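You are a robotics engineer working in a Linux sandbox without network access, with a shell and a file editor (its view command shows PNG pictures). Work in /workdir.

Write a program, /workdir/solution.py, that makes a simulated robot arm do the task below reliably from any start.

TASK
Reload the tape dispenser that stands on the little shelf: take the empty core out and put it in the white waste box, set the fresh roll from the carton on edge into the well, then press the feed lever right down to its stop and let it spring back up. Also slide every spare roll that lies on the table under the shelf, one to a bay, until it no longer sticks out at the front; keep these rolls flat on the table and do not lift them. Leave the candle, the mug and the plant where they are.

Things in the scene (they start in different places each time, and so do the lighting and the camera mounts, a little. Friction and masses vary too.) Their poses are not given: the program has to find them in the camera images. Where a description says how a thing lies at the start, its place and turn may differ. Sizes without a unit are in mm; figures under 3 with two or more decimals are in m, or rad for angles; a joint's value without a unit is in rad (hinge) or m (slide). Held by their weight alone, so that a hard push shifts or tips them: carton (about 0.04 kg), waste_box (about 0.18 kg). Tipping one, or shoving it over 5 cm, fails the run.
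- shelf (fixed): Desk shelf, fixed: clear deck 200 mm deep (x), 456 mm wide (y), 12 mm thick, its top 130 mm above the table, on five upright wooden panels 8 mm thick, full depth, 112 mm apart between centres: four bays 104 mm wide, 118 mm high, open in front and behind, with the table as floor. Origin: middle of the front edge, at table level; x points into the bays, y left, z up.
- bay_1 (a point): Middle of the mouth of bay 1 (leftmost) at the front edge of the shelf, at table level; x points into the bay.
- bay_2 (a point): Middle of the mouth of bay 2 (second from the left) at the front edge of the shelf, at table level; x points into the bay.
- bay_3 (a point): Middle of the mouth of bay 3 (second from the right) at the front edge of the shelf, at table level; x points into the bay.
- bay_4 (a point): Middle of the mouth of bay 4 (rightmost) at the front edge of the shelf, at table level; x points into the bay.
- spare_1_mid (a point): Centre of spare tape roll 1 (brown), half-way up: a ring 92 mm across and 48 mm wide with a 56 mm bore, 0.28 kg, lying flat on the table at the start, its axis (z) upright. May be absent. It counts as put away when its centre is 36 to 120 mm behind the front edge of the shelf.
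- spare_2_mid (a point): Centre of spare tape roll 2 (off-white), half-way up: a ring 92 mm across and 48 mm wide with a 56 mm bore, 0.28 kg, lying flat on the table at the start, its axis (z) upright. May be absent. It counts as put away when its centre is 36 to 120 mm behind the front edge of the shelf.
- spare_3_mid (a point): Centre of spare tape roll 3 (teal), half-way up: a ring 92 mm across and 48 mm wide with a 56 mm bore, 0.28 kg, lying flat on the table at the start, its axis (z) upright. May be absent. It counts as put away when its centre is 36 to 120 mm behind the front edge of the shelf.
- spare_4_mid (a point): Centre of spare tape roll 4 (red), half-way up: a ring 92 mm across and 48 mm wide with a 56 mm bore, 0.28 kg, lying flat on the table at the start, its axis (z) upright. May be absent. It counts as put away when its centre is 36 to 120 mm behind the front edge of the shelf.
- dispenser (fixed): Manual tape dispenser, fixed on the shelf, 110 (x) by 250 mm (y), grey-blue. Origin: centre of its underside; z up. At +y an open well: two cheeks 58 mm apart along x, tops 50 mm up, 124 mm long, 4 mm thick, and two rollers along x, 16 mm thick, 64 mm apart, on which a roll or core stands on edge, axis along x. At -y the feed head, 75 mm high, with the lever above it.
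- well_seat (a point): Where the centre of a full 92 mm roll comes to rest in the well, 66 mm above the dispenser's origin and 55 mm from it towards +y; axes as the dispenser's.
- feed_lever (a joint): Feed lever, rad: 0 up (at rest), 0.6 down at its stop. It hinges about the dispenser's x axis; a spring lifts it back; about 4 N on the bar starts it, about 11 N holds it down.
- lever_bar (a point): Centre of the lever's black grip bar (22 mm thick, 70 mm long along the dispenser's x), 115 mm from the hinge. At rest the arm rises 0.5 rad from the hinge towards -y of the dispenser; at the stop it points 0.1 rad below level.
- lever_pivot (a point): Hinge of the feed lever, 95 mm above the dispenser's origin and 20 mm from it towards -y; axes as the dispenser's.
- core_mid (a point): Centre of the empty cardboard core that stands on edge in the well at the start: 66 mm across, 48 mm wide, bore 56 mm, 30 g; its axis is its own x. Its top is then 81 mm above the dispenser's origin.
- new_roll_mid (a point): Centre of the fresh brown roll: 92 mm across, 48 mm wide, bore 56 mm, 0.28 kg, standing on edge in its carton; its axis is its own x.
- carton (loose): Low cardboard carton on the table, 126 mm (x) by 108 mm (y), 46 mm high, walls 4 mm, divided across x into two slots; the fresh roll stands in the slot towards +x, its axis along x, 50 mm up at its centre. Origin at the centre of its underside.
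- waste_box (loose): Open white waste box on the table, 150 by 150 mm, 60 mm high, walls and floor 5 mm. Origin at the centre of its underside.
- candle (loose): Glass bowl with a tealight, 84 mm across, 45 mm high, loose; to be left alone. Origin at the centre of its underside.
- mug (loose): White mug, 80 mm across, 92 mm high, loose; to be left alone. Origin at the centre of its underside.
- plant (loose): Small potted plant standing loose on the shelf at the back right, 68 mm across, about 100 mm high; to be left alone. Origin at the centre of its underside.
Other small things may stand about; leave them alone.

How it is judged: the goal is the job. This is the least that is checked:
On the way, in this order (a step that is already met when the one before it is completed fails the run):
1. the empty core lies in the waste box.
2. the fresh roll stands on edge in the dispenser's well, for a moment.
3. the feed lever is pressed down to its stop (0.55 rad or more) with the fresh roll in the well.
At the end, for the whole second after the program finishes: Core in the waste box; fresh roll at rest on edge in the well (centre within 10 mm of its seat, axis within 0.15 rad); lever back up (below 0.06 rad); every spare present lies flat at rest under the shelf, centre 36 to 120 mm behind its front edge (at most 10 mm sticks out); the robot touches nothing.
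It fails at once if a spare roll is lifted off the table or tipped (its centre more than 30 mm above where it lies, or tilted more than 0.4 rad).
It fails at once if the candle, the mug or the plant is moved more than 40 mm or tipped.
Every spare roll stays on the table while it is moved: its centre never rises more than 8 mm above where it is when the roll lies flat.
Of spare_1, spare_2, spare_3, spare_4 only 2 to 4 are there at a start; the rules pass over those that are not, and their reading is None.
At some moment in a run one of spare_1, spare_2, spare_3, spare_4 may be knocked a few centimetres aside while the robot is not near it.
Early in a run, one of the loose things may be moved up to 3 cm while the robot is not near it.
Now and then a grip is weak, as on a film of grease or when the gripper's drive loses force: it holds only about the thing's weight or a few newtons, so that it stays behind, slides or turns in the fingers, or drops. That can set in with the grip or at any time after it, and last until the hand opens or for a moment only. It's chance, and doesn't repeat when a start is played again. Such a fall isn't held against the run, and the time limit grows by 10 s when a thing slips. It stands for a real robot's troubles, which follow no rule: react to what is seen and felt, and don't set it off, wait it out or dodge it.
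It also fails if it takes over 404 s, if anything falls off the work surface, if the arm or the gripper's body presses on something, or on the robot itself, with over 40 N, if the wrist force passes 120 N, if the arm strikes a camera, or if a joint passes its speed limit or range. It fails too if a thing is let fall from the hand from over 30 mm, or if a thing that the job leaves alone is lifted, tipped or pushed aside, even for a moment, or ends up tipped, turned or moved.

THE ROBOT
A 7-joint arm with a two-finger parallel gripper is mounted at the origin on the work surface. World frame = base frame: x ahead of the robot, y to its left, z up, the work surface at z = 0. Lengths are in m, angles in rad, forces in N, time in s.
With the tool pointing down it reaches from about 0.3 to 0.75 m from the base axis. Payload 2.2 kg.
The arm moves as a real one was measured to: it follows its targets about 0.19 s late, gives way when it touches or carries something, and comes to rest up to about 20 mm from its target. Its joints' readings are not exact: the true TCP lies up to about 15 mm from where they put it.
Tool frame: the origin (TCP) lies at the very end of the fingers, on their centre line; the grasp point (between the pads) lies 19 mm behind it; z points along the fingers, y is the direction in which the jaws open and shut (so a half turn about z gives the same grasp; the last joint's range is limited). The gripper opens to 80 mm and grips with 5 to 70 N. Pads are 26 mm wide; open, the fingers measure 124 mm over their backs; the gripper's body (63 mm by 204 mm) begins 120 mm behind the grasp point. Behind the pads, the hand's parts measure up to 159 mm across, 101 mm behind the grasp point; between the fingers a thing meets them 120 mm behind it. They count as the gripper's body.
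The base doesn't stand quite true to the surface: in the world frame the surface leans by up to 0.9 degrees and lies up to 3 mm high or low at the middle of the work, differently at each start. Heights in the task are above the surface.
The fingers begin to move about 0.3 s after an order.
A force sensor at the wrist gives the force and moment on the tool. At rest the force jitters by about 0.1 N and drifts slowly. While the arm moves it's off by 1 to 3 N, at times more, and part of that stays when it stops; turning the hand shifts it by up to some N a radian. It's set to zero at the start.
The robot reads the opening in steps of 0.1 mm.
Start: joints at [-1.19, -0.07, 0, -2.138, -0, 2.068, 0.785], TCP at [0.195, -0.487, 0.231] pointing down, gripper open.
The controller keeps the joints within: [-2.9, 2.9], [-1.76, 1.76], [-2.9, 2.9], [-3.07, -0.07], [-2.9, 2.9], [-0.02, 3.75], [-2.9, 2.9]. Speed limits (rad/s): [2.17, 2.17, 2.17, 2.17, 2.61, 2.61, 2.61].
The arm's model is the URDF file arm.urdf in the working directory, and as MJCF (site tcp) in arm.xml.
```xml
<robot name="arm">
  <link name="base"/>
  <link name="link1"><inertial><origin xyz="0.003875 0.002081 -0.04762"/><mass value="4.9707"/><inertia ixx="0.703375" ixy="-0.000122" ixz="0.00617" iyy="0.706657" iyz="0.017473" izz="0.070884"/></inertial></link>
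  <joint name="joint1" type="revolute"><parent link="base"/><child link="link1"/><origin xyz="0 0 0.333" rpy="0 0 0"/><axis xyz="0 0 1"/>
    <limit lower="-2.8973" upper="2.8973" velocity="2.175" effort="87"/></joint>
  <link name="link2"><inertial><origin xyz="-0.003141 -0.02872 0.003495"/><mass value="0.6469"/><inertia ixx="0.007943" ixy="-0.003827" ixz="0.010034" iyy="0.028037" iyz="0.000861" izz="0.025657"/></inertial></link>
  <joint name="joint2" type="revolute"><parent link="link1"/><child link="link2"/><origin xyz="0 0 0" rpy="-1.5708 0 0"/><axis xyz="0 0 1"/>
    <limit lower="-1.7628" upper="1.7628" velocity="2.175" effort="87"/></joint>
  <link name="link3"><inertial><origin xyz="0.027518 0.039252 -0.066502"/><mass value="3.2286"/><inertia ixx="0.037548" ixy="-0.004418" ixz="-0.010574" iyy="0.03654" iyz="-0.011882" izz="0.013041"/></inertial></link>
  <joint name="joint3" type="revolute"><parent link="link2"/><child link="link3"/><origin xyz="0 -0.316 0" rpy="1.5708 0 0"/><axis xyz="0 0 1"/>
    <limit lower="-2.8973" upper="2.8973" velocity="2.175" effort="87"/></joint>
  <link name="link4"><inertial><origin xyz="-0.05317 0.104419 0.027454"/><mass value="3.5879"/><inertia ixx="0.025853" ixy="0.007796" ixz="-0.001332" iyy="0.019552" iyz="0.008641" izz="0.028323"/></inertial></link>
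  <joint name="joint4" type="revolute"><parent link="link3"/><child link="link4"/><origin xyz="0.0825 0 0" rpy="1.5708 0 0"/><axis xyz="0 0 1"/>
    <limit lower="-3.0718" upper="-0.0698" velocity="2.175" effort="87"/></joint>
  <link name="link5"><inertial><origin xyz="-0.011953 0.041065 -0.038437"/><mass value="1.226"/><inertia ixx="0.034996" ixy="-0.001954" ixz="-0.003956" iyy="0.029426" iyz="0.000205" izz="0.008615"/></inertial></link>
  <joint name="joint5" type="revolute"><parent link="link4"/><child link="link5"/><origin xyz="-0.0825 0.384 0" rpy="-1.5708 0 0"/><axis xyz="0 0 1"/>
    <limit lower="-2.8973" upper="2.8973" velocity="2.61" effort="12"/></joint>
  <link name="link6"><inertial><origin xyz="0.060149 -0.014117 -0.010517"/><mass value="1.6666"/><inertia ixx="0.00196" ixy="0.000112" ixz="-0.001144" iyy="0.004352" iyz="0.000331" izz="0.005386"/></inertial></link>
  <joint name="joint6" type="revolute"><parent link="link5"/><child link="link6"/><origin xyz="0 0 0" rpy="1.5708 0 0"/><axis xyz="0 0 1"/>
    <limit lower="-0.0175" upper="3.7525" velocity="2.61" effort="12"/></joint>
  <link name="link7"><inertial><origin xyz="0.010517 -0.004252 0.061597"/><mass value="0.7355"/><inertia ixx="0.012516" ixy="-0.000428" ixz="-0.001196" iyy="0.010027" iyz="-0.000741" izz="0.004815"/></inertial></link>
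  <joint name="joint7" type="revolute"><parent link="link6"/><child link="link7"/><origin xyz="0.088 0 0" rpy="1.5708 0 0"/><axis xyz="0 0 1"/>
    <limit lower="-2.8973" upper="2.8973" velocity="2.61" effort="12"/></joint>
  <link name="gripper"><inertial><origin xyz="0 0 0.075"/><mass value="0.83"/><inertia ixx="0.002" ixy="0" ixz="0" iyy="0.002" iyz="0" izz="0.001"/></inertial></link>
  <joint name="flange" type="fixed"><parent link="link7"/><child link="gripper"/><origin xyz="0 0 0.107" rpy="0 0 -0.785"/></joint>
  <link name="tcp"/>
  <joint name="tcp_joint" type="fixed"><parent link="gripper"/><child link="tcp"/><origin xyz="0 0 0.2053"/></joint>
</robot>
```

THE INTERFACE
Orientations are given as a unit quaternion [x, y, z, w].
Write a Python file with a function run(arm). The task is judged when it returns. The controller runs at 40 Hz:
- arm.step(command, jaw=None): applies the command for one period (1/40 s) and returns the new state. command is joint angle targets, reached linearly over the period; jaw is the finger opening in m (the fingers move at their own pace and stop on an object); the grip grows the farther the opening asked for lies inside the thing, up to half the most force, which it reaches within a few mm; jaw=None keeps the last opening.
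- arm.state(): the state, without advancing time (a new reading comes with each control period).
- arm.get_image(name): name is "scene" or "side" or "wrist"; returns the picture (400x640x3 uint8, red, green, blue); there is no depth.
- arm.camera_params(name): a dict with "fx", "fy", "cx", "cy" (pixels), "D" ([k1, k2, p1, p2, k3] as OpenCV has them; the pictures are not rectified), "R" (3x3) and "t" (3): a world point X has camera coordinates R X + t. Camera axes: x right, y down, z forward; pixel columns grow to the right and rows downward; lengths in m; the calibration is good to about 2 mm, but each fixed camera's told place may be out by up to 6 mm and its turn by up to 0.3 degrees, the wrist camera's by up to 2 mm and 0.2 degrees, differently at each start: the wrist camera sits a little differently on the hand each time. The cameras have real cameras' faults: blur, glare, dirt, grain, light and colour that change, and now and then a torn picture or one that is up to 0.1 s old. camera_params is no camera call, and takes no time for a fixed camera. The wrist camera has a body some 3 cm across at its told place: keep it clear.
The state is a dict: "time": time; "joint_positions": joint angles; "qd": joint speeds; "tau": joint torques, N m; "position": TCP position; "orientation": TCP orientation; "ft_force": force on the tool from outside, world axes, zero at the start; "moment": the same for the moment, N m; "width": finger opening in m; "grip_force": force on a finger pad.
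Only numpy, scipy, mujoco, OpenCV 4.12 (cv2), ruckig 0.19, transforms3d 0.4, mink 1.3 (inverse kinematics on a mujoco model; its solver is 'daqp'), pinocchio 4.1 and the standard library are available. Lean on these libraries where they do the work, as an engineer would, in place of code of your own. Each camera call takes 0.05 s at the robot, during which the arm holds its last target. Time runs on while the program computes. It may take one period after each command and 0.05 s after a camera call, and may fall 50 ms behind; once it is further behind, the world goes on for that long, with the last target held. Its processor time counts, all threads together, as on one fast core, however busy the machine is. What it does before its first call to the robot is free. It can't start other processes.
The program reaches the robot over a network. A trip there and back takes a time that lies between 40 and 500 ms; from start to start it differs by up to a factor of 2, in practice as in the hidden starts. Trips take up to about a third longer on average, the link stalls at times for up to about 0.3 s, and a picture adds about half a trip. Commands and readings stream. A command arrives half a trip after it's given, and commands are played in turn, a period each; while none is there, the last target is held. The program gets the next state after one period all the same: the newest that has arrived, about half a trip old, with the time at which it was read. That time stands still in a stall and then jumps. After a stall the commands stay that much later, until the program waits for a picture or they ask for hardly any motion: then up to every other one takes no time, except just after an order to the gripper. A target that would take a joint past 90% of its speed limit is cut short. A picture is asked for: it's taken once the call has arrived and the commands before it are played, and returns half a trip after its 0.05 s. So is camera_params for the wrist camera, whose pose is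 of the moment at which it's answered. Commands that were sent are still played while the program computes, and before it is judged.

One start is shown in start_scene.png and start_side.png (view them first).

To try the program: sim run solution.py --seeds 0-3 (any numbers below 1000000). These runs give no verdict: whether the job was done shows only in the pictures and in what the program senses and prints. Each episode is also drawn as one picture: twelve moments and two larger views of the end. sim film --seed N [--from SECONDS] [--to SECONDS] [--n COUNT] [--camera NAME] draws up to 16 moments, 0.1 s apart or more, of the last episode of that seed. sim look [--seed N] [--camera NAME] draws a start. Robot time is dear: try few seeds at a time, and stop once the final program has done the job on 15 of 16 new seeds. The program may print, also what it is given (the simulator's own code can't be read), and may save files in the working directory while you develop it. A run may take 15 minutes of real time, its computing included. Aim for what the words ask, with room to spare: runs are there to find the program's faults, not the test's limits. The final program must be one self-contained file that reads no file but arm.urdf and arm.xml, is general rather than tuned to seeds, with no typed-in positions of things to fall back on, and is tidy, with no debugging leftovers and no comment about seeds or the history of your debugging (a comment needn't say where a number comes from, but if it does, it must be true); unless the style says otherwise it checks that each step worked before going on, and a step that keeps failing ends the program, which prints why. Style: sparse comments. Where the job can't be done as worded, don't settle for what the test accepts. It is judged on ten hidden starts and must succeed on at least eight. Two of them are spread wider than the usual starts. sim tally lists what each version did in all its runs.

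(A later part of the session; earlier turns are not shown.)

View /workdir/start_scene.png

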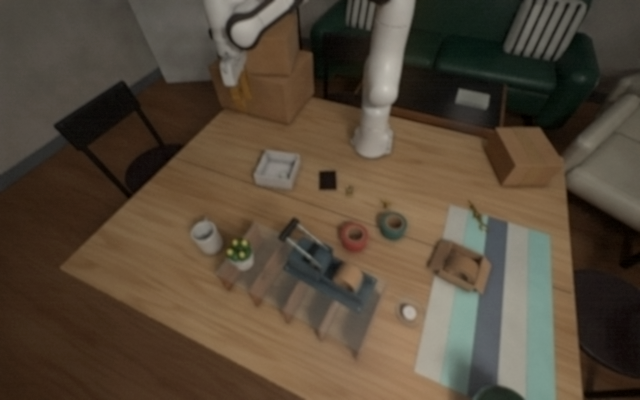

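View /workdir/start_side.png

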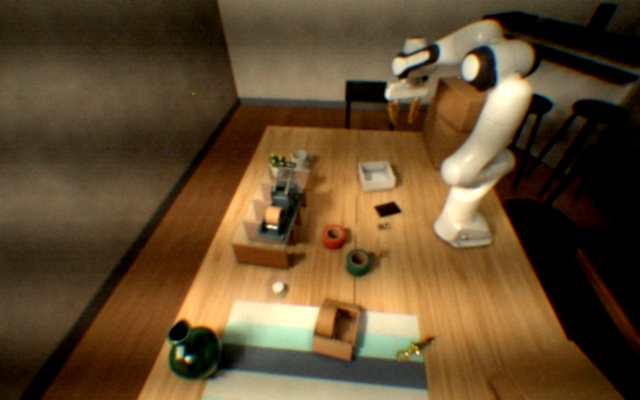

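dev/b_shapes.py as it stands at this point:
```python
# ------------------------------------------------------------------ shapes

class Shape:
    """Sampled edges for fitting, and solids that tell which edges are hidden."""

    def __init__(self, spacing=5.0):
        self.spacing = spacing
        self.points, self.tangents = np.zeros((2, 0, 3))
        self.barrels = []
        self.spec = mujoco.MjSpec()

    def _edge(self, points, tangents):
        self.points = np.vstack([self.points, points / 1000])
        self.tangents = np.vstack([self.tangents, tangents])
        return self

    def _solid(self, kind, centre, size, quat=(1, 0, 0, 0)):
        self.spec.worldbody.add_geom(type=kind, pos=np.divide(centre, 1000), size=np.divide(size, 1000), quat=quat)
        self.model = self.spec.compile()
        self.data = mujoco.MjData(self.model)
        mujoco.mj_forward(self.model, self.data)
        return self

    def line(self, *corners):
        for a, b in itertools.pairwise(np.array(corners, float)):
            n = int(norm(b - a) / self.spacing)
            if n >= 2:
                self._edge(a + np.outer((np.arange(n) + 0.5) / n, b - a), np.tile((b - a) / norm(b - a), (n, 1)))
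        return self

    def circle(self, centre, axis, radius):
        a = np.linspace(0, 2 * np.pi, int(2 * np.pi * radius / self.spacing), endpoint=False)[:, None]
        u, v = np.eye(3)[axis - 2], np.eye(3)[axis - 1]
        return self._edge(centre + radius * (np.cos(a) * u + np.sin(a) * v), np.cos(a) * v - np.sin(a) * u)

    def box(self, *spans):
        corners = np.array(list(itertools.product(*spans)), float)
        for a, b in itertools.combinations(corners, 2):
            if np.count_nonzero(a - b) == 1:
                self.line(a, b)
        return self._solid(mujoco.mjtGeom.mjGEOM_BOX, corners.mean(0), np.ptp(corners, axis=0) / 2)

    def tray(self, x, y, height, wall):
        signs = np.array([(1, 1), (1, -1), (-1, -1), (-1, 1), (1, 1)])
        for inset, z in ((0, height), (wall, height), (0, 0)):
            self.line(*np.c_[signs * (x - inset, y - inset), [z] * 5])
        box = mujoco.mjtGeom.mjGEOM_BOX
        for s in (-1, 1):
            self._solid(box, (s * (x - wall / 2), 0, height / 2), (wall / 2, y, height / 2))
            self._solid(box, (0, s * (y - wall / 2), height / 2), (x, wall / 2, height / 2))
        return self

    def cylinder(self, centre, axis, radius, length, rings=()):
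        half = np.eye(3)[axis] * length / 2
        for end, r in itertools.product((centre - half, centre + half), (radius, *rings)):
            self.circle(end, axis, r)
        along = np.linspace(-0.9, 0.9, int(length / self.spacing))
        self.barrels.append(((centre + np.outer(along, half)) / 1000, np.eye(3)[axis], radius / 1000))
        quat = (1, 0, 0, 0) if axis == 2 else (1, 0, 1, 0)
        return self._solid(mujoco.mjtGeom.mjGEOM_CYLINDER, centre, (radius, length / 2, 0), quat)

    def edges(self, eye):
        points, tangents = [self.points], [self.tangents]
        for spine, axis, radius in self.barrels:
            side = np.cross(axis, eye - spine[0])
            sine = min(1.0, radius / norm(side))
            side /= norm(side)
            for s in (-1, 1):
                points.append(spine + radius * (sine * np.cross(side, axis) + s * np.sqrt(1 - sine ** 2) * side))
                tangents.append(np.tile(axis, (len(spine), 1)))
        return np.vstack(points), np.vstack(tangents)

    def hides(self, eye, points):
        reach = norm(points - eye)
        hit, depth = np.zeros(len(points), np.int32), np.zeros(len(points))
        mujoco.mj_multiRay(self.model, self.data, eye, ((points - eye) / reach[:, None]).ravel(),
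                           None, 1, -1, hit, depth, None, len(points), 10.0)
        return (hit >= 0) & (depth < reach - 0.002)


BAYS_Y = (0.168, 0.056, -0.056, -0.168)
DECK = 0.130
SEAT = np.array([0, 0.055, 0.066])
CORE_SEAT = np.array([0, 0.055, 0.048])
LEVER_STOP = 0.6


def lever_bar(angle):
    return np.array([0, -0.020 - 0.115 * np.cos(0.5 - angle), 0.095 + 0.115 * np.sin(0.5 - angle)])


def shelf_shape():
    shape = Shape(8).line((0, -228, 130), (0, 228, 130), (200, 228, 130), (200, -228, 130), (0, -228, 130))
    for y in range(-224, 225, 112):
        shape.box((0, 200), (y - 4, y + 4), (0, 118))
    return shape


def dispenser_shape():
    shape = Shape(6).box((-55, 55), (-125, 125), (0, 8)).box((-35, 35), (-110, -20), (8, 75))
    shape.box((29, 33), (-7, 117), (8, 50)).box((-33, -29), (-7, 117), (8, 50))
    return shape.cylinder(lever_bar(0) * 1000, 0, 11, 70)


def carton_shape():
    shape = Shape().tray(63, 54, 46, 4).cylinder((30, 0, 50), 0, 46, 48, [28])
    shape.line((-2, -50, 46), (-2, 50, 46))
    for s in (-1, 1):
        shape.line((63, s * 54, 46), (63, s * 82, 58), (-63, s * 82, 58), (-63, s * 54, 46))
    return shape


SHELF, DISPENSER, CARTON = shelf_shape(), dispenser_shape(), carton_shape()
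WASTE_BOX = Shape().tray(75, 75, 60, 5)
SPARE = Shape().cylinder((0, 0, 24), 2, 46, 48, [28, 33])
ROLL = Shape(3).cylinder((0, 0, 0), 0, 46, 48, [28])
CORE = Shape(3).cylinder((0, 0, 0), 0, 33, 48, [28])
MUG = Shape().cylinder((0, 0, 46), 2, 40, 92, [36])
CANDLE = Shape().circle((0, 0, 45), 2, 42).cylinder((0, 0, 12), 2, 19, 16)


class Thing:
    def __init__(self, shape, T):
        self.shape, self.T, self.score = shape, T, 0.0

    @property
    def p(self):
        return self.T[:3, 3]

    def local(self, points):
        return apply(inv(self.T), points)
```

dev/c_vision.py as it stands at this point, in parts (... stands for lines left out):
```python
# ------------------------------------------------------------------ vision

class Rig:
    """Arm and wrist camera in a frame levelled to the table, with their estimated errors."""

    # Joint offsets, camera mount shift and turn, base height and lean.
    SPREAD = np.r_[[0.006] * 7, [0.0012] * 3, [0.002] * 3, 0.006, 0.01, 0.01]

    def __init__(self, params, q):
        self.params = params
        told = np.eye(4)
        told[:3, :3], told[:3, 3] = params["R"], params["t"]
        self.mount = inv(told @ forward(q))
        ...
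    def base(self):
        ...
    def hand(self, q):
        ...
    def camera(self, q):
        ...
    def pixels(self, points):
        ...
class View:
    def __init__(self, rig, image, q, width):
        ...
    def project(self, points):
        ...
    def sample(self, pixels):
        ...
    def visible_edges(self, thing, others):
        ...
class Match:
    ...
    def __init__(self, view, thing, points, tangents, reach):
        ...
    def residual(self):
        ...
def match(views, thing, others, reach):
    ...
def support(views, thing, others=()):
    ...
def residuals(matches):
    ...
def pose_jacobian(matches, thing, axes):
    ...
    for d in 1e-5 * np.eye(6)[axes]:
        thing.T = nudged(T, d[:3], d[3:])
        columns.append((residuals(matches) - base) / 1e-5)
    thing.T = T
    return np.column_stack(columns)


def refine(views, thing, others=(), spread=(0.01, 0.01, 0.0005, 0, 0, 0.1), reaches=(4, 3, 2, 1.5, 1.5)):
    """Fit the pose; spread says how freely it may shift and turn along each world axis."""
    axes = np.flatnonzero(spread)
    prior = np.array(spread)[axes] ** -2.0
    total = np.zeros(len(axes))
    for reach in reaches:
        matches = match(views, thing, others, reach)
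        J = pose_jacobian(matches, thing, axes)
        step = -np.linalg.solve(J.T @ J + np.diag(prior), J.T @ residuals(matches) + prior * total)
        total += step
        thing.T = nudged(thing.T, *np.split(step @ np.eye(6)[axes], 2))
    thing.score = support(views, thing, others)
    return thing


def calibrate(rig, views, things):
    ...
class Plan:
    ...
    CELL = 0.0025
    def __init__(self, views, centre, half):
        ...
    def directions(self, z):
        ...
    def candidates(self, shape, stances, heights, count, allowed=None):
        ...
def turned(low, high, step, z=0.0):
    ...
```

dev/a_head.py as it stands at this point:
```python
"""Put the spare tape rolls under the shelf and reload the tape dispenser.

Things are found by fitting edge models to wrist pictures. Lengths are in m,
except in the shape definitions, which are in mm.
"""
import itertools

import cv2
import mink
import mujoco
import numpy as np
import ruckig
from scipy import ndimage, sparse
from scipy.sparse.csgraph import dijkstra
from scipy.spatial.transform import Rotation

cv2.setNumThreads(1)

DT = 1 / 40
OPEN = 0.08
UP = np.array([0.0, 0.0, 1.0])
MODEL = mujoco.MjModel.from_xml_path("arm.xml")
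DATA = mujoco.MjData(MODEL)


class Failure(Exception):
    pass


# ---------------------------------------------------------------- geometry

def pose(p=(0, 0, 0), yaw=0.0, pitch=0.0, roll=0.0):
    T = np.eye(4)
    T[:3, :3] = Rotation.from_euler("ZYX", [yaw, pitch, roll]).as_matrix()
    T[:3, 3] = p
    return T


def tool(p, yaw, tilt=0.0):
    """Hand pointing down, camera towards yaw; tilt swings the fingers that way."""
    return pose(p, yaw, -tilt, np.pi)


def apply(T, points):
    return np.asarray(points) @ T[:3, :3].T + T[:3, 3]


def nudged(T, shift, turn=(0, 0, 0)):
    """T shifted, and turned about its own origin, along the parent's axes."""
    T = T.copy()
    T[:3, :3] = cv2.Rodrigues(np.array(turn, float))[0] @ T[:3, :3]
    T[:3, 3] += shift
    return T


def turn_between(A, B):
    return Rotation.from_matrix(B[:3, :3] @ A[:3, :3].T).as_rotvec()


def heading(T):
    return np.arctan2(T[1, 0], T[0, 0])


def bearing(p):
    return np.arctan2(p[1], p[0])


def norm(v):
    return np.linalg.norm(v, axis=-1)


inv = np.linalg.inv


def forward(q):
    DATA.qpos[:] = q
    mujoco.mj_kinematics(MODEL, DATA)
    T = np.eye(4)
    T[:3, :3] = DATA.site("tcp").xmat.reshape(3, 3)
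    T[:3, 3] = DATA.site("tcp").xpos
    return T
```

```bash
cd /workdir; python - <<'E'
import re
s=open('dev/b_shapes.py').read()
s=s.replace('''(0, 8)).box((-35, 35), (-110, -20), (8, 75))''','''(0, 7)).box((-38, 38), (-108, -18), (7, 75))''').replace('(8, 50)','(7, 50)')
s=s.replace('''    return shape.cylinder(lever_bar''','''    for x in (-26, -21, 21, 26):
        shape.line((x, -17, 100), (x, -105, 148))
    return shape.cylinder(lever_bar''')
s=s.replace('''def carton_shape():
    shape = Shape().tray(63, 54, 46, 4).cylinder((30, 0, 50), 0, 46, 48, [28])
    shape.line((-2, -50, 46), (-2, 50, 46))
''','''def carton_shape():
    shape = Shape().tray(63, 54, 46, 4).line((-2, -50, 38), (-2, 50, 38))
''').replace('(63, s * 54, 46), (63, s * 82, 58), (-63, s * 82, 58), (-63, s * 54, 46)','(59, s * 54, 46), (59, s * 86, 36), (-59, s * 86, 36), (-59, s * 54, 46)')
s=s.replace('''SHELF, DISPENSER, CARTON = shelf_shape(), dispenser_shape(), carton_shape()
''','''SHELF, DISPENSER, EMPTY_CARTON = shelf_shape(), dispenser_shape(), carton_shape()
CARTON = carton_shape().cylinder(SLOT * 1000, 0, 46, 48, [28])
''').replace('LEVER_STOP =','SLOT = np.array([0.030, 0, 0.050])\nLEVER_STOP =')
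open('dev/b_shapes.py','w').write(s)
s=open('dev/c_vision.py').read()
s=s.replace('[0.006] * 7, [0.0012] * 3, [0.002] * 3, 0.006, 0.01, 0.01','[0.01] * 7, [0.0012] * 3, [0.002] * 3, 0.005, 0.008, 0.008').replace('(0.01, 0.01, 0.0005, 0, 0, 0.1)','(0.01, 0.01, 0, 0, 0, 0.1)')
open('dev/c_vision.py','w').write(s)
s=open('dev/a_head.py').read()
s=s.replace('import Rotation','import Rotation, Slerp')
open('dev/a_head.py','w').write(s)
E
cat > dev/d_motion.py <<'E'
# ------------------------------------------------------------------ motion

class Robot:
    """Cartesian moves for a soft arm, with its friction and loads fed forward."""

    JOINT_STIFFNESS = np.diag([40.0, 30, 50, 25, 35, 25, 10])
    FLANGE_STIFFNESS = np.diag([400.0] * 3 + [15.0] * 3)
    FRICTION = 0.85 * np.array([0.9, 1.05, 0.75, 0.9, 0.82, 0.72, 0.53])
    BIAS = np.array([-0.34, -1.37, 0.22, 1.12, -0.06, -0.08, 0.02])

    def __init__(self, arm):
        self.arm = arm
        self.config = mink.Configuration(MODEL)
        self.task = mink.FrameTask("tcp", "site", 1.0, 0.3)
        self.posture = mink.PostureTask(MODEL, [0, 0, 0.01, 0, 0, 0, 0])
        self.posture.set_target(np.zeros(7))
        self.limits = [mink.ConfigurationLimit(MODEL, min_distance_from_limits=0.08)]
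        self.state = arm.state()
        self.q = self.state["joint_positions"].copy()
        self.rig = Rig(arm.camera_params("wrist"), self.q)
        self.trim, self.sliding, self.offset = np.zeros((3, 7))
        self.aim = self.q.copy()
        self.load = np.zeros(3)
        self.jaw = OPEN

    @property
    def goal(self):
        return self.rig.hand(self.q)

    @property
    def hand(self):
        return self.rig.hand(self.state["joint_positions"])

    @property
    def force(self):
        return self.state["ft_force"]

    @property
    def width(self):
        return self.state["width"]

    def solve(self, T):
        offsets = self.rig.errors[:7]
        self.config.update(self.q + offsets)
        self.task.set_target(mink.SE3.from_matrix(inv(self.rig.base()) @ T))
        for _ in range(2):
            velocity = mink.solve_ik(self.config, [self.task, self.posture], 1.0, "daqp", 1e-5, limits=self.limits)
            self.config.integrate_inplace(velocity, 1.0)
        q = self.q + np.clip(self.config.q - offsets - self.q, -1.6 * DT, 1.6 * DT)
        if norm(self.rig.hand(q)[:3, 3] - T[:3, 3]) > 0.02:
            raise Failure(f"the arm cannot reach {T[:3, 3].round(3)}")
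        return q

    def step(self):
        aim = self.q + self.trim
        self.sliding = np.clip(self.sliding + (aim - self.aim) / 0.0008, -1, 1)
        self.aim = aim
        forward(aim)
        mujoco.mj_comPos(MODEL, DATA)
        flange, tip = np.zeros((6, 7)), np.zeros((3, 7))
        mujoco.mj_jacBody(MODEL, DATA, flange[:3], flange[3:], MODEL.body("gripper").id)
        mujoco.mj_jacSite(MODEL, DATA, tip, None, MODEL.site("tcp").id)
        stiffness = self.JOINT_STIFFNESS + flange.T @ self.FLANGE_STIFFNESS @ flange
        torque = self.BIAS + self.FRICTION * self.sliding + tip.T @ self.load
        self.offset += 0.5 * (np.linalg.solve(stiffness, torque) - self.offset)
        self.state = self.arm.step(aim + self.offset, self.jaw)

    def hold(self, seconds):
        for _ in range(round(seconds / DT)):
            self.step()

    def rest(self):
        self.hold(0.1)
        self.arm.camera_params("wrist")  # returns once the queued commands have been played
        self.hold(0.1)
        for _ in range(40):
            if np.abs(self.state["qd"]).max() < 0.008:
                break
            self.step()

    def follow(self, poses, speed, stop=None):
        """Move along the poses; False if stop() cut the move short."""
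        poses = np.array([self.goal, *poses])
        times = np.cumsum([0] + [max(norm(b[:3, 3] - a[:3, 3]) / speed, norm(turn_between(a, b)) / 1.1, 1e-4)
                                 for a, b in itertools.pairwise(poses)])
        turns = Slerp(times, Rotation.from_matrix(poses[:, :3, :3]))
        request, timing = ruckig.InputParameter(1), ruckig.Trajectory(1)
        request.target_position, request.max_velocity = [times[-1]], [1.0]
        request.max_acceleration, request.max_jerk = [min(4.0, 0.8 / speed)], [20.0]
        ruckig.Ruckig(1).calculate(request, timing)
        for t in np.arange(0, timing.duration, DT) + DT:
            s = np.clip(timing.at_time(t)[0][0], 0, times[-1])
            T = pose([np.interp(s, times, c) for c in poses[:, :3, 3].T])
            T[:3, :3] = turns(s).as_matrix()
            self.q = self.solve(T)
            self.trim *= 1 - speed * DT / 0.15
            self.step()
            if stop and stop():
                return False
        return True

    def guard(self, limit):
        start = self.force.copy()
        return lambda: norm(self.force - start) > limit

    def move(self, T, speed=0.35):
        start = self.goal
        if not self.follow([T], speed, self.guard(30)):
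            self.follow([start], 0.1)
            raise Failure("the hand ran into something")

    def rise(self, z, speed=0.25):
        if self.goal[2, 3] < z:
            self.move(nudged(self.goal, UP * (z - self.goal[2, 3])), speed)

    def settle(self, tolerance=0.002):
        self.rest()
        for _ in range(5):
            if norm((self.hand - self.goal)[:3, 3]) < tolerance and norm(turn_between(self.hand, self.goal)) < 0.015:
                break
            self.trim = np.clip(self.trim + 0.8 * (self.q - self.state["joint_positions"]), -0.04, 0.04)
            self.rest()

    def set_jaw(self, opening):
        self.jaw = opening
        self.rest()
        self.hold(0.25)
        for _ in range(15):
            before = self.width
            self.hold(0.2)
            if abs(self.width - before) < 0.0004:
                break

    def picture(self):
        self.rest()
        image = self.arm.get_image("wrist")
        self.step()
        return View(self.rig, image, self.state["joint_positions"], self.width)


E
cat > dev/e_task.py <<'E'
# ------------------------------------------------------- routes for spares

def clearance(thing, xy):
    """Distance from points on the table to the thing's footprint."""
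    half, radius = {SPARE: ((0, 0), 0.046), MUG: ((0, 0), 0.072), CANDLE: ((0, 0), 0.050),
                    EMPTY_CARTON: ((0.063, 0.086), 0), CARTON: ((0.063, 0.086), 0),
                    WASTE_BOX: ((0.075, 0.075), 0), SHELF: ((0.1, 0.228), 0)}[thing.shape]
    local = (xy - thing.p[:2]) @ thing.T[:2, :2] - (0.1 * (thing.shape is SHELF), 0)
    return norm(np.maximum(np.abs(local) - half, 0)) - radius


class Router:
    """Chooses which spare goes next, to which bay and by which way, keeping clear of other things."""

    CELL = 0.004

    def __init__(self, shelf, spares, obstacles, stage):
        self.shelf, self.spares, self.obstacles, self.stage = shelf, spares, obstacles, stage
        places = np.array([shelf.local(s.p) for s in spares])
        xs = np.arange(0, min(places[:, 0].min(), -0.1) - 0.03, -self.CELL)
        ys = self.CELL * np.arange(-150, 151)
        self.grid = np.array(list(itertools.product(xs, ys, [0.0])))
        self.xy = apply(shelf.T, self.grid)[:, :2]
        index = np.arange(len(self.grid)).reshape(len(xs), len(ys))
        padded = np.pad(index, 2, constant_values=-1)
        hops = [(0, 1), (1, 0), (1, 1), (1, -1), (1, 2), (1, -2), (2, 1), (2, -1)]
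        links = np.hstack([[index.ravel(), padded[2 + i:, 2 + j:][:len(xs), :len(ys)].ravel()] for i, j in hops])
        self.links = links[:, links[1] >= 0]
        self.tolls = {t: self.toll(clearance(t, self.xy) - 0.046) for t in [shelf, *spares, *obstacles]}
        self.routes = {}

    @staticmethod
    def toll(gap):
        return np.exp(np.minimum((0.018 - gap) / 0.005, 12))

    def route(self, spare, others, bay):
        if (spare, others) not in self.routes:
            a, b = self.links
            toll = 1 + sum(self.tolls[t] for t in [self.shelf, *self.obstacles, *others])
            graph = sparse.csr_matrix((norm(self.xy[a] - self.xy[b]) * (toll[a] + toll[b]) / 2, (a, b)),
                                      shape=(len(toll),) * 2)
            start = norm(self.xy - spare.p[:2]).argmin()
            self.routes[spare, others] = dijkstra(graph, False, start, return_predecessors=True)
        costs, previous = self.routes[spare, others]
        nodes = [norm(self.grid - (self.stage - 0.015, bay, 0)).argmin()]
        while previous[nodes[-1]] >= 0:
            nodes.append(previous[nodes[-1]])
        pusher = apply(self.shelf.T, (self.stage - 0.068, bay, 0))[:2]
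        cramp = sum(self.toll(clearance(t, pusher) - 0.028) for t in [*self.obstacles, *others])
        return costs[nodes[0]] + 0.03 * cramp, self.grid[nodes[::-1]]

    def first_move(self, bays):
        def cost(moves):
            return sum(self.route(s, frozenset(t for t, _ in moves[i + 1:]), b)[0] for i, (s, b) in enumerate(moves))

        spare, bay = min((list(zip(order, choice)) for order in itertools.permutations(self.spares)
                          for choice in itertools.permutations(bays, len(order))), key=cost)[0]
        return spare, bay, self.route(spare, frozenset(self.spares) - {spare}, bay)[1]


# --------------------------------------------------------------------- job

ATTEMPTS = 4
SEEN = 0.36
SAFE_Z = 0.34
FREE = (0.01, 0.01, 0.003, 0, 0, 0.1)
RADIUS = {CORE: 0.033, ROLL: 0.046}


def leaning(p, yaw, tilt):
    """Tool pose with as much of the tilt as leaves the wrist clear of the base."""
    ahead = np.array([np.cos(yaw), np.sin(yaw)])
    while tilt > 0 and norm(p[:2] - 0.312 * np.sin(tilt) * ahead) - 0.088 * np.cos(tilt) < 0.235:
        tilt -= 0.005
    return tool(p, yaw, tilt)


def viewpoint(p, yaw, distance, tilt=0.0):
    """Tool pose that shows p in the upper part of the picture, clear of the fingers."""
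    return leaning(apply(tool(p, yaw, tilt), (-0.06, 0, 0.185 - distance)), yaw, tilt)


def across(T):
    """Yaw at which the jaws close along the x axis of T, within the last joint's range."""
    middle = bearing(T[:3, 3]) + 1.5
    return middle + (heading(T) - middle) % np.pi - np.pi / 2


class Job:
    def __init__(self, arm):
        self.robot = Robot(arm)
        self.shelf = self.dispenser = self.box = self.carton = self.in_well = None
        self.spares, self.ornaments = [], []

    def things(self):
        known = [self.shelf, self.dispenser, self.box, self.carton, self.in_well, *self.spares, *self.ornaments]
        return [t for t in known if t]

    def others(self, *left_out):
        return [t for t in self.things() if t not in left_out]

    def look(self, T):
        self.robot.move(T)
        return self.robot.picture()

    def best(self, views, candidates, others, **how):
        return max((refine(views, t, others, **how) for t in candidates), key=lambda t: t.score, default=None)

    def relocate(self, views, thing, heights, occluders=()):
        """Find a loose thing again near where it was; False if it is not seen there."""
        plan = Plan(views, thing.p[:2], (0.18, 0.18))
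        stances = turned(heading(thing.T) - 0.35, heading(thing.T) + 0.36, 0.07)
        candidates = plan.candidates(thing.shape, stances, heights, 3, lambda xy: norm(xy - thing.p[:2]) < 0.07)
        found = self.best(views, [Thing(thing.shape, thing.T), *candidates], [*self.others(thing), *occluders])
        if found.score > 0.8 * SEEN:
            thing.T, thing.score = found.T, found.score
        return found.score > 0.8 * SEEN

    def sweep(self, bearings, radius=0.47):
        self.robot.jaw = OPEN
        if bearing(self.robot.goal[:3, 3]) > 0:
            bearings = bearings[::-1]
        return [self.look(tool((radius * np.cos(a), radius * np.sin(a), 0.42), 0.8 * a, 0.17)) for a in bearings]

    def recognise(self, views):
        plan = Plan(views, (0.5, 0), (0.38, 0.7))
        self.shelf = self.dispenser = self.box = self.carton = self.in_well = None
        self.spares, self.ornaments = [], []

        def find(shape, stances, heights, count, allowed=None):
            return self.best(views, plan.candidates(shape, stances, heights, count, allowed), self.things())

        def under_dispenser(xy):
            local = (xy - self.dispenser.p[:2]) @ self.dispenser.T[:2, :2]
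            return (np.abs(local - (-0.06, -0.04)) < (0.05, 0.075)).all(-1)

        def vacant(xy):
            return np.min([clearance(t, xy) for t in self.others(self.dispenser, self.in_well)], 0) > 0.03

        self.dispenser = find(DISPENSER, turned(-0.7, 0.7, 0.05, DECK), [0.007, 0.05, 0.075], 4)
        if self.dispenser:
            self.in_well = Thing(CORE, self.dispenser.T @ pose(CORE_SEAT))
            yaw = heading(self.dispenser.T)
            self.shelf = find(SHELF, turned(yaw - 0.3, yaw + 0.3, 0.025), [0.118], 4, under_dispenser)
        if not self.shelf:
            raise Failure("the shelf and the dispenser are not to be seen")
        self.box = find(WASTE_BOX, turned(-np.pi / 4, np.pi / 4, 0.07), [0.06], 4, vacant)
        self.carton = find(CARTON, turned(-np.pi, np.pi, 0.1), [0.041, 0.091], 5, vacant)
        self.spares = self.find_spares(views, plan)
        for shape, heights in ((MUG, [0.092]), (CANDLE, [0.02, 0.045])):
            ornament = find(shape, [pose()], heights, 4, vacant)
            if ornament and ornament.score > 0.8 * SEEN:
                self.ornaments.append(ornament)

    def find_spares(self, views, plan):
        others = self.others(*self.spares)
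        solid = [t for t in (self.box, self.carton) if t]

        def allowed(xy):
            in_front = (xy - self.shelf.p[:2]) @ self.shelf.T[:2, 0] < 0.02
            return np.all([in_front] + [clearance(t, xy) > 0.01 for t in solid], 0)

        found = []
        candidates = [refine(views, t, others) for t in plan.candidates(SPARE, [pose()], [0.048], 7, allowed)]
        for spare in sorted(candidates, key=lambda t: -t.score):
            if spare.score > SEEN and all(norm(spare.p - t.p) > 0.08 for t in found):
                found.append(spare)
        return found

    def survey(self):
        rig = self.robot.rig
        views = self.sweep([-0.85, -0.45, 0.0, 0.4, 0.8])
        self.recognise(views)
        calibrate(rig, views, self.things())
        self.recognise(views)
        for name in ("shelf", "dispenser", "box", "carton"):
            if not getattr(self, name) or getattr(self, name).score < 0.2:
                raise Failure(f"the {name} is not to be seen")
        views.append(self.look(self.facing_bays(0.1)))
        self.robot.rise(SAFE_Z)
        views.append(self.look(self.over_well(0.36)))
        calibrate(rig, views, self.things())
        calibrate(rig, views, self.things())

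    # ---- dispenser

    def over_well(self, distance=0.27):
        return viewpoint(apply(self.dispenser.T, SEAT - (0, 0.03, 0)), across(self.dispenser.T), distance)

    def before_well(self):
        return tool(apply(self.dispenser.T, (-0.16, SEAT[1], 0.15)), across(self.dispenser.T))

    def travel(self, T, stop=None):
        """Go to T by way of the lane in front of the shelf if the lever is in the way."""
        robot = self.robot
        ends = [self.dispenser.local(X[:3, 3]) for X in (robot.goal, T)]
        line = np.linspace(*ends, 40)
        blocked = (np.abs(line - (0, -0.06, 0)) < (0.12, 0.11, 0.24)).all(1).any()
        via = [self.before_well()] * bool(blocked and norm(ends[0] - ends[1]) > 0.15)
        return all(robot.follow([X], 0.3, stop) for X in [*via, T])

    def inspect_well(self, shape, seat):
        """Look into the well; the ring that stands in it, if there is one."""
        self.travel(self.over_well())
        for _ in range(2):
            views = [self.robot.picture()]
            ring = Thing(shape, self.dispenser.T @ pose(seat))
            refine(views, self.dispenser, [ring], FREE)
            ring.T = self.dispenser.T @ pose(seat)
            refine(views, ring, [self.dispenser], (0.005, 0.005, 0.002, 0, 0, 0.05), (8, 6, 4, 2, 1.5))
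            if ring.score > SEEN and norm(self.dispenser.local(ring.p) - seat) < 0.008:
                return ring
        return None

    def pick(self, ring):
        """Grip an upright ring by its faces and lift it; False if it did not come along."""
        robot = self.robot
        depth = {CORE: 0.024, ROLL: 0.036}[ring.shape]
        grasp = tool(ring.p + UP * (RADIUS[ring.shape] - depth), across(ring.T))
        robot.jaw = OPEN
        robot.move(nudged(grasp, UP * (depth + 0.02)))
        robot.settle()
        if robot.follow([grasp], 0.08, robot.guard(8)):
            robot.settle()
            robot.set_jaw(0.03)
            if abs(robot.width - 0.048) > 0.005 or robot.state["grip_force"] < 15:
                robot.set_jaw(OPEN)
            elif ring.shape is ROLL:
                robot.load = UP * 2.7
        robot.rise(grasp[2, 3] + 0.07 + 0.05 * (ring.shape is ROLL), 0.1)
        robot.rest()
        return robot.jaw < OPEN and not self.lost()

    def lost(self):
        return self.robot.width < self.robot.jaw + 0.006

    def held(self, views, shape):
        """The ring between the fingers, where the pictures show it."""
        hand = self.robot.hand
        guesses = [Thing(shape, hand @ pose((x, 0, z), np.pi / 2)) for x in (0, -0.01, 0.01) for z in (0.01, 0.025)]
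        return self.best(views, guesses, (), spread=(0.01, 0.01, 0.01, 0, 0, 0.01), reaches=(8, 6, 4, 2, 1.5))

    def let_go(self, z):
        self.robot.load = np.zeros(3)
        self.robot.set_jaw(max(0.068, min(OPEN, self.robot.width + 0.014)))
        self.robot.rise(z, 0.15)
        self.robot.jaw = OPEN

    def discard_core(self):
        robot = self.robot
        core = self.inspect_well(CORE, CORE_SEAT)
        for _ in range(ATTEMPTS):
            core = core or self.inspect_well(CORE, CORE_SEAT) or self.search(CORE)
            if not core:
                continue
            if clearance(self.box, core.p[:2]) == 0:
                return
            self.in_well = None
            if self.pick(core) and self.lower_into_box():
                self.let_go(0.16)
                if self.core_in_box():
                    return
            else:
                self.let_go(0.25)
            core = None
        raise Failure("the core could not be put in the waste box")

    def lower_into_box(self):
        robot = self.robot
        yaw = across(self.box.T)
        if not self.travel(viewpoint(self.box.p + UP * 0.06, yaw, 0.36), self.lost):
            return False
        views = [robot.picture(), robot.picture()]
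        core = self.held(views, CORE)
        if not self.relocate(views, self.box, [0.06], [core]):
            raise Failure("the waste box is no longer to be seen")
        T = tool(self.box.p + UP * (0.039 + robot.hand[2, 3] - core.p[2]), across(self.box.T))
        if not robot.follow([nudged(T, UP * 0.075)], 0.25, self.lost):
            return False
        robot.settle(0.004)
        robot.follow([T], 0.07, robot.guard(5))
        robot.rest()
        return True

    def core_in_box(self):
        views = [self.look(viewpoint(self.box.p + UP * 0.04, across(self.box.T), 0.33))]
        core = self.find_ring(views, CORE, Plan(views, self.box.p[:2], (0.12, 0.12)), 0.005)
        return core and clearance(self.box, core.p[:2]) == 0

    def find_ring(self, views, shape, plan, floor):
        radius = RADIUS[shape]
        candidates = plan.candidates(shape, turned(0, np.pi, 0.15, floor + radius),
                                     np.arange(radius - 0.005, 0, -0.011), 6)
        candidates += plan.candidates(shape, [pose((0, 0, floor + 0.024), pitch=np.pi / 2)], [0.024], 6)
        ring = self.best(views, candidates, self.things(), spread=FREE, reaches=(6, 4, 3, 2, 1.5))
        return ring if ring and ring.score > SEEN else None

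    def search(self, shape):
        raise Failure("search")

    def roll_in_carton(self):
        self.travel(viewpoint(apply(self.carton.T, SLOT), across(self.carton.T), 0.34))
        views = [self.robot.picture(), self.robot.picture()]
        self.carton.shape = CARTON
        self.relocate(views, self.carton, [0.041, 0.091])
        self.carton.shape = EMPTY_CARTON
        roll = refine(views, Thing(ROLL, self.carton.T @ pose(SLOT)), [self.carton], (0.003, 0.003, 0, 0, 0, 0.03))
        return roll if roll.score > SEEN else None

    def load_roll(self):
        for _ in range(ATTEMPTS):
            roll = self.roll_in_carton() or self.search(ROLL)
            if not roll:
                continue
            lifted = self.pick(roll)
            if lifted:
                self.lower_into_well()
            self.let_go(0.28)
            self.in_well = self.inspect_well(ROLL, SEAT) if lifted else None
            if self.in_well:
                return
        raise Failure("the fresh roll could not be set in the well")

    def lower_into_well(self):
        robot = self.robot
        above = tool(apply(self.dispenser.T, SEAT + UP * 0.08), across(self.dispenser.T))
        for _ in range(ATTEMPTS):
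            if not self.travel(above, self.lost):
                return
            views = [robot.picture(), robot.picture()]
            roll = self.held(views, ROLL)
            refine(views, self.dispenser, [roll], (0.003, 0.003, 0.001, 0, 0, 0.01))
            offset = apply(inv(robot.hand), roll.p)
            seated = tool(apply(self.dispenser.T, SEAT), across(self.dispenser.T)) @ pose(-offset)
            robot.follow([nudged(seated, UP * 0.04)], 0.1, self.lost)
            robot.settle(0.0012)
            if self.lost():
                return
            robot.follow([nudged(seated, -UP * 0.002)], 0.04, robot.guard(7))
            robot.rest()
            if self.lost() or robot.hand[2, 3] < seated[2, 3] + 0.008:
                return
        raise Failure("the fresh roll keeps catching on the well")

    def press_lever(self):
        robot, yaw = self.robot, across(self.dispenser.T)

        def on_bar(angle, lift=0.0):
            return tool(apply(self.dispenser.T, lever_bar(angle) + (0, 0.002 - 0.008 * angle, 0.011 + lift)), yaw)

        robot.jaw = 0.024
        robot.rise(SAFE_Z - 0.015)
        for _ in range(ATTEMPTS):
            refine([self.look(on_bar(0, 0.035))], self.dispenser, self.things(), FREE)
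            robot.move(on_bar(0, 0.012), 0.1)
            robot.settle()
            free = robot.force[2]

            def resistance():
                return robot.force[2] - free

            def lean_in():
                robot.load += 0.06 * (-UP * np.clip(resistance(), 0, 18) - robot.load)
                return resistance() > 30

            arc = [on_bar(a) for a in np.linspace(0, LEVER_STOP, 9)]
            robot.follow(arc, 0.04, lean_in)
            robot.rest()
            at_stop = False
            while not at_stop and resistance() > 2 and robot.load[2] > -32:
                height, force = robot.hand[2, 3], resistance()
                robot.load -= UP * 5
                robot.rest()
                at_stop = (height - robot.hand[2, 3] < 0.001 and resistance() > max(force + 1.5, 14)
                           and abs(robot.hand[2, 3] - arc[-1][2, 3]) < 0.006)
            robot.load = -UP * min(resistance(), 10)
            robot.follow([*arc[::-1], on_bar(0, 0.035)], 0.06, lambda: lean_in() and False)
            robot.load = np.zeros(3)
            if at_stop:
                return
        raise Failure("the lever could not be pressed to its stop")

    def check_dispenser(self):
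        bar = Thing(BAR, self.dispenser.T @ pose(lever_bar(0)))
        views = [self.look(viewpoint(bar.p, across(self.dispenser.T), 0.25)), self.robot.picture()]
        refine(views, bar, (), FREE, (6, 4, 2, 1.5))
        if bar.score < 0.7 * SEEN or norm(self.dispenser.local(bar.p) - lever_bar(0)) > 0.008:
            raise Failure("the lever has not sprung back up")

    # ---- spares

    def on_shelf(self, x, y, z, tilt):
        return leaning(apply(self.shelf.T, (x, y, z)), heading(self.shelf.T), tilt)

    def facing_bays(self, y):
        return self.on_shelf(-0.12, y, 0.14, 0.5)

    def spare_in_bay(self, views, bay):
        guesses = [Thing(SPARE, self.shelf.T @ pose((x, bay, 0))) for x in np.arange(-0.02, 0.11, 0.012)]
        spare = self.best(views, guesses, [self.shelf, self.dispenser], reaches=(5, 3, 2, 1.5))
        x, y, _ = self.shelf.local(spare.p)
        return spare if spare.score > 0.8 * SEEN and abs(y - bay) < 0.015 and x > -0.025 else None

    def update_spares(self, views, centre):
        for found in self.find_spares(views, Plan(views, centre[:2], (0.18, 0.28))):
            nearest = min(self.spares, key=lambda s: norm(s.p - found.p))
            if norm(nearest.p - found.p) < 0.075:
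                nearest.T, nearest.score = found.T, found.score

    def stage(self):
        """How near to the shelf a spare can be drawn by its bore with the camera clear of the dispenser."""
        corners = self.shelf.local(apply(self.dispenser.T, [(-0.045, -0.125, 0), (-0.045, 0.05, 0)]))
        return -0.045 + min(0, corners[:, 0].min())

    def drag(self, spare, bay, route):
        """Slide a spare to the mouth of a bay with the fingers loose in its bore."""
        robot, play, depth = self.robot, 0.007, 0.028

        def in_bore(x, y):
            T = self.on_shelf(x, y, 0.048, 0.4)
            return T @ pose((0, 0, -depth / T[2, 2]))

        start = self.shelf.local(spare.p)
        path = np.vstack([start, route[1:], np.linspace(route[-1], (self.stage(), bay, 0), 5)[1:]])
        path = ndimage.gaussian_filter1d(path, 1.5, axis=0, mode="nearest")
        tangents = np.gradient(path, axis=0)
        path += play * tangents / (norm(tangents)[:, None] + 1e-6)
        entry = in_bore(*start[:2])
        robot.jaw = 0.012
        robot.move(entry @ pose((0, 0, -depth - 0.025)))
        robot.settle(0.003)
        if robot.width > robot.jaw + 0.003:
            robot.set_jaw(robot.jaw)
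        entered = robot.follow([entry], 0.08, robot.guard(6))
        robot.rest()
        if entered and robot.hand[2, 3] < entry[2, 3] + 0.012:
            robot.follow([in_bore(x, y) for x, y, _ in path], 0.07, robot.guard(10))
            robot.settle(0.004)
        robot.move(robot.goal @ pose((0, 0, -depth - 0.03)), 0.15)

    def push(self, spare, bay):
        """Push a spare into the bay with both fingertips, leaning the hand away from the deck."""
        robot, reach, height = self.robot, 0.054, 0.022
        x, y, _ = self.shelf.local(spare.p)
        start, end = x - reach - 0.014, 0.068 - reach

        def behind(at, side, z=height):
            return self.on_shelf(at, side, z, np.interp(at, (-0.11, -0.01), (0.2, 0.64)))

        robot.move(behind(min(start, -0.04), y, 0.075))
        robot.settle(0.004)
        if robot.follow([behind(start, y)], 0.08, robot.guard(6)):
            sides = np.interp(np.linspace(0, 1, 9), (0.1, 0.4), (y, bay))
            robot.follow([behind(*at) for at in zip(np.linspace(start, end, 9), sides)], 0.07, robot.guard(14))
            robot.rest()
            robot.move(behind(min(self.shelf.local(robot.hand[:3, 3])[0] - 0.01, -0.05), bay, 0.04), 0.15)

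    def stow_next(self, bays):
        """Put one spare away; the bay it went into, or None if it is still out."""
        def plan():
            return Router(self.shelf, self.spares, [self.box, self.carton, *self.ornaments], self.stage()).first_move(bays)

        spare = plan()[0]
        x, y, _ = self.shelf.local(spare.p)
        self.robot.jaw = 0.03
        views = [self.look(self.on_shelf(x - 0.08, y, 0.17, 0.15))]
        spare.score = 0
        self.update_spares(views, spare.p)
        chosen, bay, route = plan()
        if not spare.score:
            self.spares.remove(spare)
        if chosen is not spare or not spare.score:
            return None
        self.drag(spare, bay, route)
        spare.T = self.shelf.T @ pose((self.stage(), bay, 0))
        self.robot.jaw = 0.03
        views = [self.look(self.on_shelf(-0.13, bay, 0.1, 0.3))]
        refine(views, self.shelf, self.things(), (0.003, 0.003, 0, 0, 0, 0.003))
        spare.score = 0
        self.update_spares(views, spare.p)
        if not spare.score or abs(self.shelf.local(spare.p)[1] - bay) > 0.016:
            return None
        self.push(spare, bay)
        self.spares.remove(spare)
        return bay if self.finish_bay([self.look(self.facing_bays(bay))], bay) else None

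    def finish_bay(self, views, bay):
        """True if the bay holds a spare, which is pushed farther in if it sticks out."""
        for _ in range(ATTEMPTS):
            spare = self.spare_in_bay(views, bay)
            if not spare or self.shelf.local(spare.p)[0] > 0.049:
                return bool(spare)
            self.robot.jaw = 0.03
            self.robot.move(self.facing_bays(bay))
            self.push(spare, bay)
            views = [self.look(self.facing_bays(bay))]
        raise Failure("a spare roll will not go into its bay")

    def scan_table(self):
        self.robot.rise(SAFE_Z - 0.1)
        views = self.sweep([-0.45, 0.0, 0.45], 0.42)
        self.relocate(views, self.box, [0.06])
        self.relocate(views, self.carton, [0.041])
        self.spares = self.find_spares(views, Plan(views, (0.45, 0), (0.26, 0.6)))

    def stow_spares(self):
        self.scan_table()
        count, bays = len(self.spares), list(BAYS_Y)
        for _ in range(ATTEMPTS):
            self.spares = [s for s in self.spares if clearance(self.shelf, s.p[:2]) > 0.02]
            for _ in range(len(self.spares) + 2):
                if 0 < len(self.spares) <= len(bays):
                    filled = self.stow_next(bays)
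                    bays = [b for b in bays if b != filled]
            self.scan_table()
            self.robot.move(nudged(self.facing_bays(0), UP * 0.2))
            bays = []
            for pair in (BAYS_Y[:2], BAYS_Y[2:]):
                views = [self.look(self.facing_bays(np.mean(pair))), self.robot.picture()]
                bays += [b for b in pair if not self.finish_bay(views, b)]
            if not self.spares and len(BAYS_Y) - len(bays) >= count:
                return
        raise Failure("not every spare roll could be put under the shelf")


def run(arm):
    job = Job(arm)
    try:
        for step in (job.survey, job.discard_core, job.load_roll, job.press_lever, job.check_dispenser,
                     job.stow_spares):
            step()
        print("Done.")
    except Failure as failure:
        print(f"Stopped: {failure}.")
E
sed -i 's/^MUG = /BAR = Shape(3).cylinder((0, 0, 0), 0, 11, 70)\nMUG = /' dev/b_shapes.py
cat > dev/trace.py <<'E'

import pickle,traceback
_L={'steps':[],'pics':[],'ev':[]};_R=[None]
def _fmt(x):
    if isinstance(x,Thing): return desc(x)
    if isinstance(x,list): return '['+' '.join(map(_fmt,x))+']'
    return str(x)
def _wrap(name):
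    f=getattr(Job,name)
    def g(self,*a,**k):
        n0=len(_L['steps'])
        r=f(self,*a,**k);s=self.robot.state;ex=''
        if name in('recognise','survey'): ex=_fmt(self.things())+str((self.robot.rig.errors*1e3).round(1))
        if name=='held': ex=(apply(inv(self.robot.hand),r.p)*1e3).round(1)
        if name=='inspect_well' and r: ex=str((self.dispenser.local(r.p)*1e3).round(1))+desc(self.dispenser)
        if name=='spare_in_bay' and r: ex=(self.shelf.local(r.p)*1e3).round(1)
        if name=='push': ex=str((self.shelf.local(a[0].p)*1e3).round(1))+desc(self.shelf)
        if name=='relocate': ex=desc(a[1])
        if name in('pick','push','drag','press_lever','lower_into_well','lower_into_box') and len(_L['steps'])>n0:
            F=np.array([x[2]['ft_force'] for x in _L['steps'][n0:]]);ex=f"{ex} dF {np.abs(F-F[0]).max(0).round(1)} w {s['width']*1e3:.1f} g {s['grip_force']:.0f}"
        print(f"{s['time']:.0f} p{len(_L['pics'])-1} {name} {_fmt(r) if r is not None else '-'} {ex}")
        _L['ev'].append((name,n0,len(_L['steps'])))
        return r
    setattr(Job,name,g)
for _n in 'recognise survey inspect_well pick held lower_into_box find_ring search roll_in_carton relocate lower_into_well press_lever spare_in_bay drag push find_spares stand_up'.split():
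    if hasattr(Job,_n):_wrap(_n)
_NAMES={v:k for k,v in list(globals().items()) if isinstance(v,Shape)}
_step=Robot.step
def _s(self): _step(self);_L['steps'].append((self.aim+self.offset,self.q.copy(),self.state))
Robot.step=_s
_vi=View.__init__
def _v(self,rig,image,q,width):
    _vi(self,rig,image,q,width);j=_R[0]
    _L['pics'].append((image,q,width,rig.errors.copy(),[(_NAMES[t.shape],t.T.copy()) for t in j.things()],j.robot.state['time']));_L['rig']=(rig.params,rig.mount)
View.__init__=_v
_ji=Job.__init__
def _j(self,arm): _ji(self,arm);_R[0]=self
Job.__init__=_j
_run=run
def run(arm):
    key='%05d'%(abs(arm.camera_params('scene')['t'][0])*1e5)
    try:_run(arm)
    except Exception: print(traceback.format_exc())
    finally:
        print('log',key);pickle.dump(_L,open(f'/workdir/data/r{key}.pkl','wb'))
E
cat > dev/build.sh <<'E'
cd /workdir; cat dev/[a-e]_*.py > solution.py; cat solution.py dev/dbg.py dev/trace.py > dev/traced.py
E
sh dev/build.sh; python dev/traced.py && time sim run dev/traced.py --seeds 0
```

```text
seed 0: ran (144.71 s, 17.16 s of it while the program computed)
  peaks (forces smoothed over 0.04 s; joint_speed as a share of its limit): {'wrist_N': 29.91, 'joint_speed': 0.61}
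  printed:
    11 p4 find_spares [(407 -193 0 y-0.000 s0.53) (435 -10 0 y0.000 s0.41) (444 130 0 y0.000 s0.36)] 
    11 p4 recognise - [(576 -40 0 y-0.065 s0.28) (652 20 130 y-0.009 s0.32) (390 -434 0 y-0.020 s0.44) (502 289 0 y2.643 s0.34) (652 75 178 y-0.009 s0.00) (407 -193 0 y-0.000 s0.53) (435 -10 0 y0.000 s0.41) (444 130 0 y0.000 s0.36) (688 -389 0 y-0.000 s0.40) (832 -200 0 y0.000 s0.32)][0. 0. 0. 0. 0. 0. 0. 0. 0. 0. 0. 0. 0. 0. 0. 0.]
    11 p4 find_spares [(405 -185 0 y-0.000 s0.72) (431 -4 0 y0.000 s0.63) (437 134 0 y0.000 s0.63)] 
    11 p4 recognise - [(576 -38 0 y-0.076 s0.48) (645 22 130 y-0.024 s0.49) (385 -423 0 y-0.030 s0.55) (494 291 0 y-0.508 s0.50) (646 77 178 y-0.024 s0.00) (405 -185 0 y-0.000 s0.72) (431 -4 0 y0.000 s0.63) (437 134 0 y0.000 s0.63) (673 -376 0 y-0.000 s0.64) (665 362 0 y-0.000 s0.29)][-0.   1.5  2.9 -0.9  5.3 -7.4 15.2  0.  -0.7  0.1 -0.6 -0.   0.7 -1.2 -1.6  8. ]
    33 p6 survey - [(576 -42 0 y-0.085 s0.48) (645 17 130 y-0.028 s0.49) (382 -425 0 y-0.042 s0.55) (496 286 0 y-0.504 s0.50) (646 73 178 y-0.014 s0.00) (405 -188 0 y0.003 s0.72) (432 -7 0 y0.003 s0.63) (438 131 0 y0.002 s0.63) (670 -381 0 y-0.001 s0.64) (669 357 0 y0.001 s0.29)][-0.   1.1 -4.9 -8.   7.4 -3.7 17.9  1.2 -0.6 -1.9 -4.1  2.1  0.8  0.4 -4.4  9.8]
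    37 p7 inspect_well (647 72 183 y-0.021 s0.74) [ 0.1 55.  51.6](645 17 131 y-0.025 s0.68)
    45 p7 pick False  dF [1.5 2.9 1.7] w 80.0 g 0
    48 p8 inspect_well (645 72 186 y-0.050 s0.72) [-1.5 54.5 54.9](645 17 131 y-0.027 s0.65)
    55 p8 pick True  dF [2.2 3.2 1.7] w 47.6 g 3
    61 p10 held (379 -484 211 y-0.045 s0.72) [ 0.3 -0.3 20.9]
    61 p10 relocate True (381 -424 0 y-0.045 s0.70)
    66 p10 lower_into_box True  dF [2.5 2.2 3.4] w 44.4 g 35
    70 p11 find_ring (380 -421 38 y-0.041 s0.75) 
    76 p13 relocate True (496 287 0 y-0.513 s0.52)
    76 p13 roll_in_carton (523 274 50 y-0.511 s0.81) 
    85 p13 pick True  dF [2.1 1.8 4.3] w 46.2 g 35
    88 p15 held (646 71 268 y-0.044 s0.72) [-1.  -0.9  8.1]
    93 p15 lower_into_well -  dF [3.  2.9 2.6] w 46.2 g 35
    97 p16 inspect_well (646 72 197 y-0.027 s0.80) [-0.  54.9 65.5](645 17 132 y-0.026 s0.62)
    Stopped: the lever could not be pressed to its stop.
    log 19975
seed 0 drawn, picture: /workdir/pics/film_7_0.png
1 run

real	3m12.150s
user	0m0.035s
sys	0m0.000s
```

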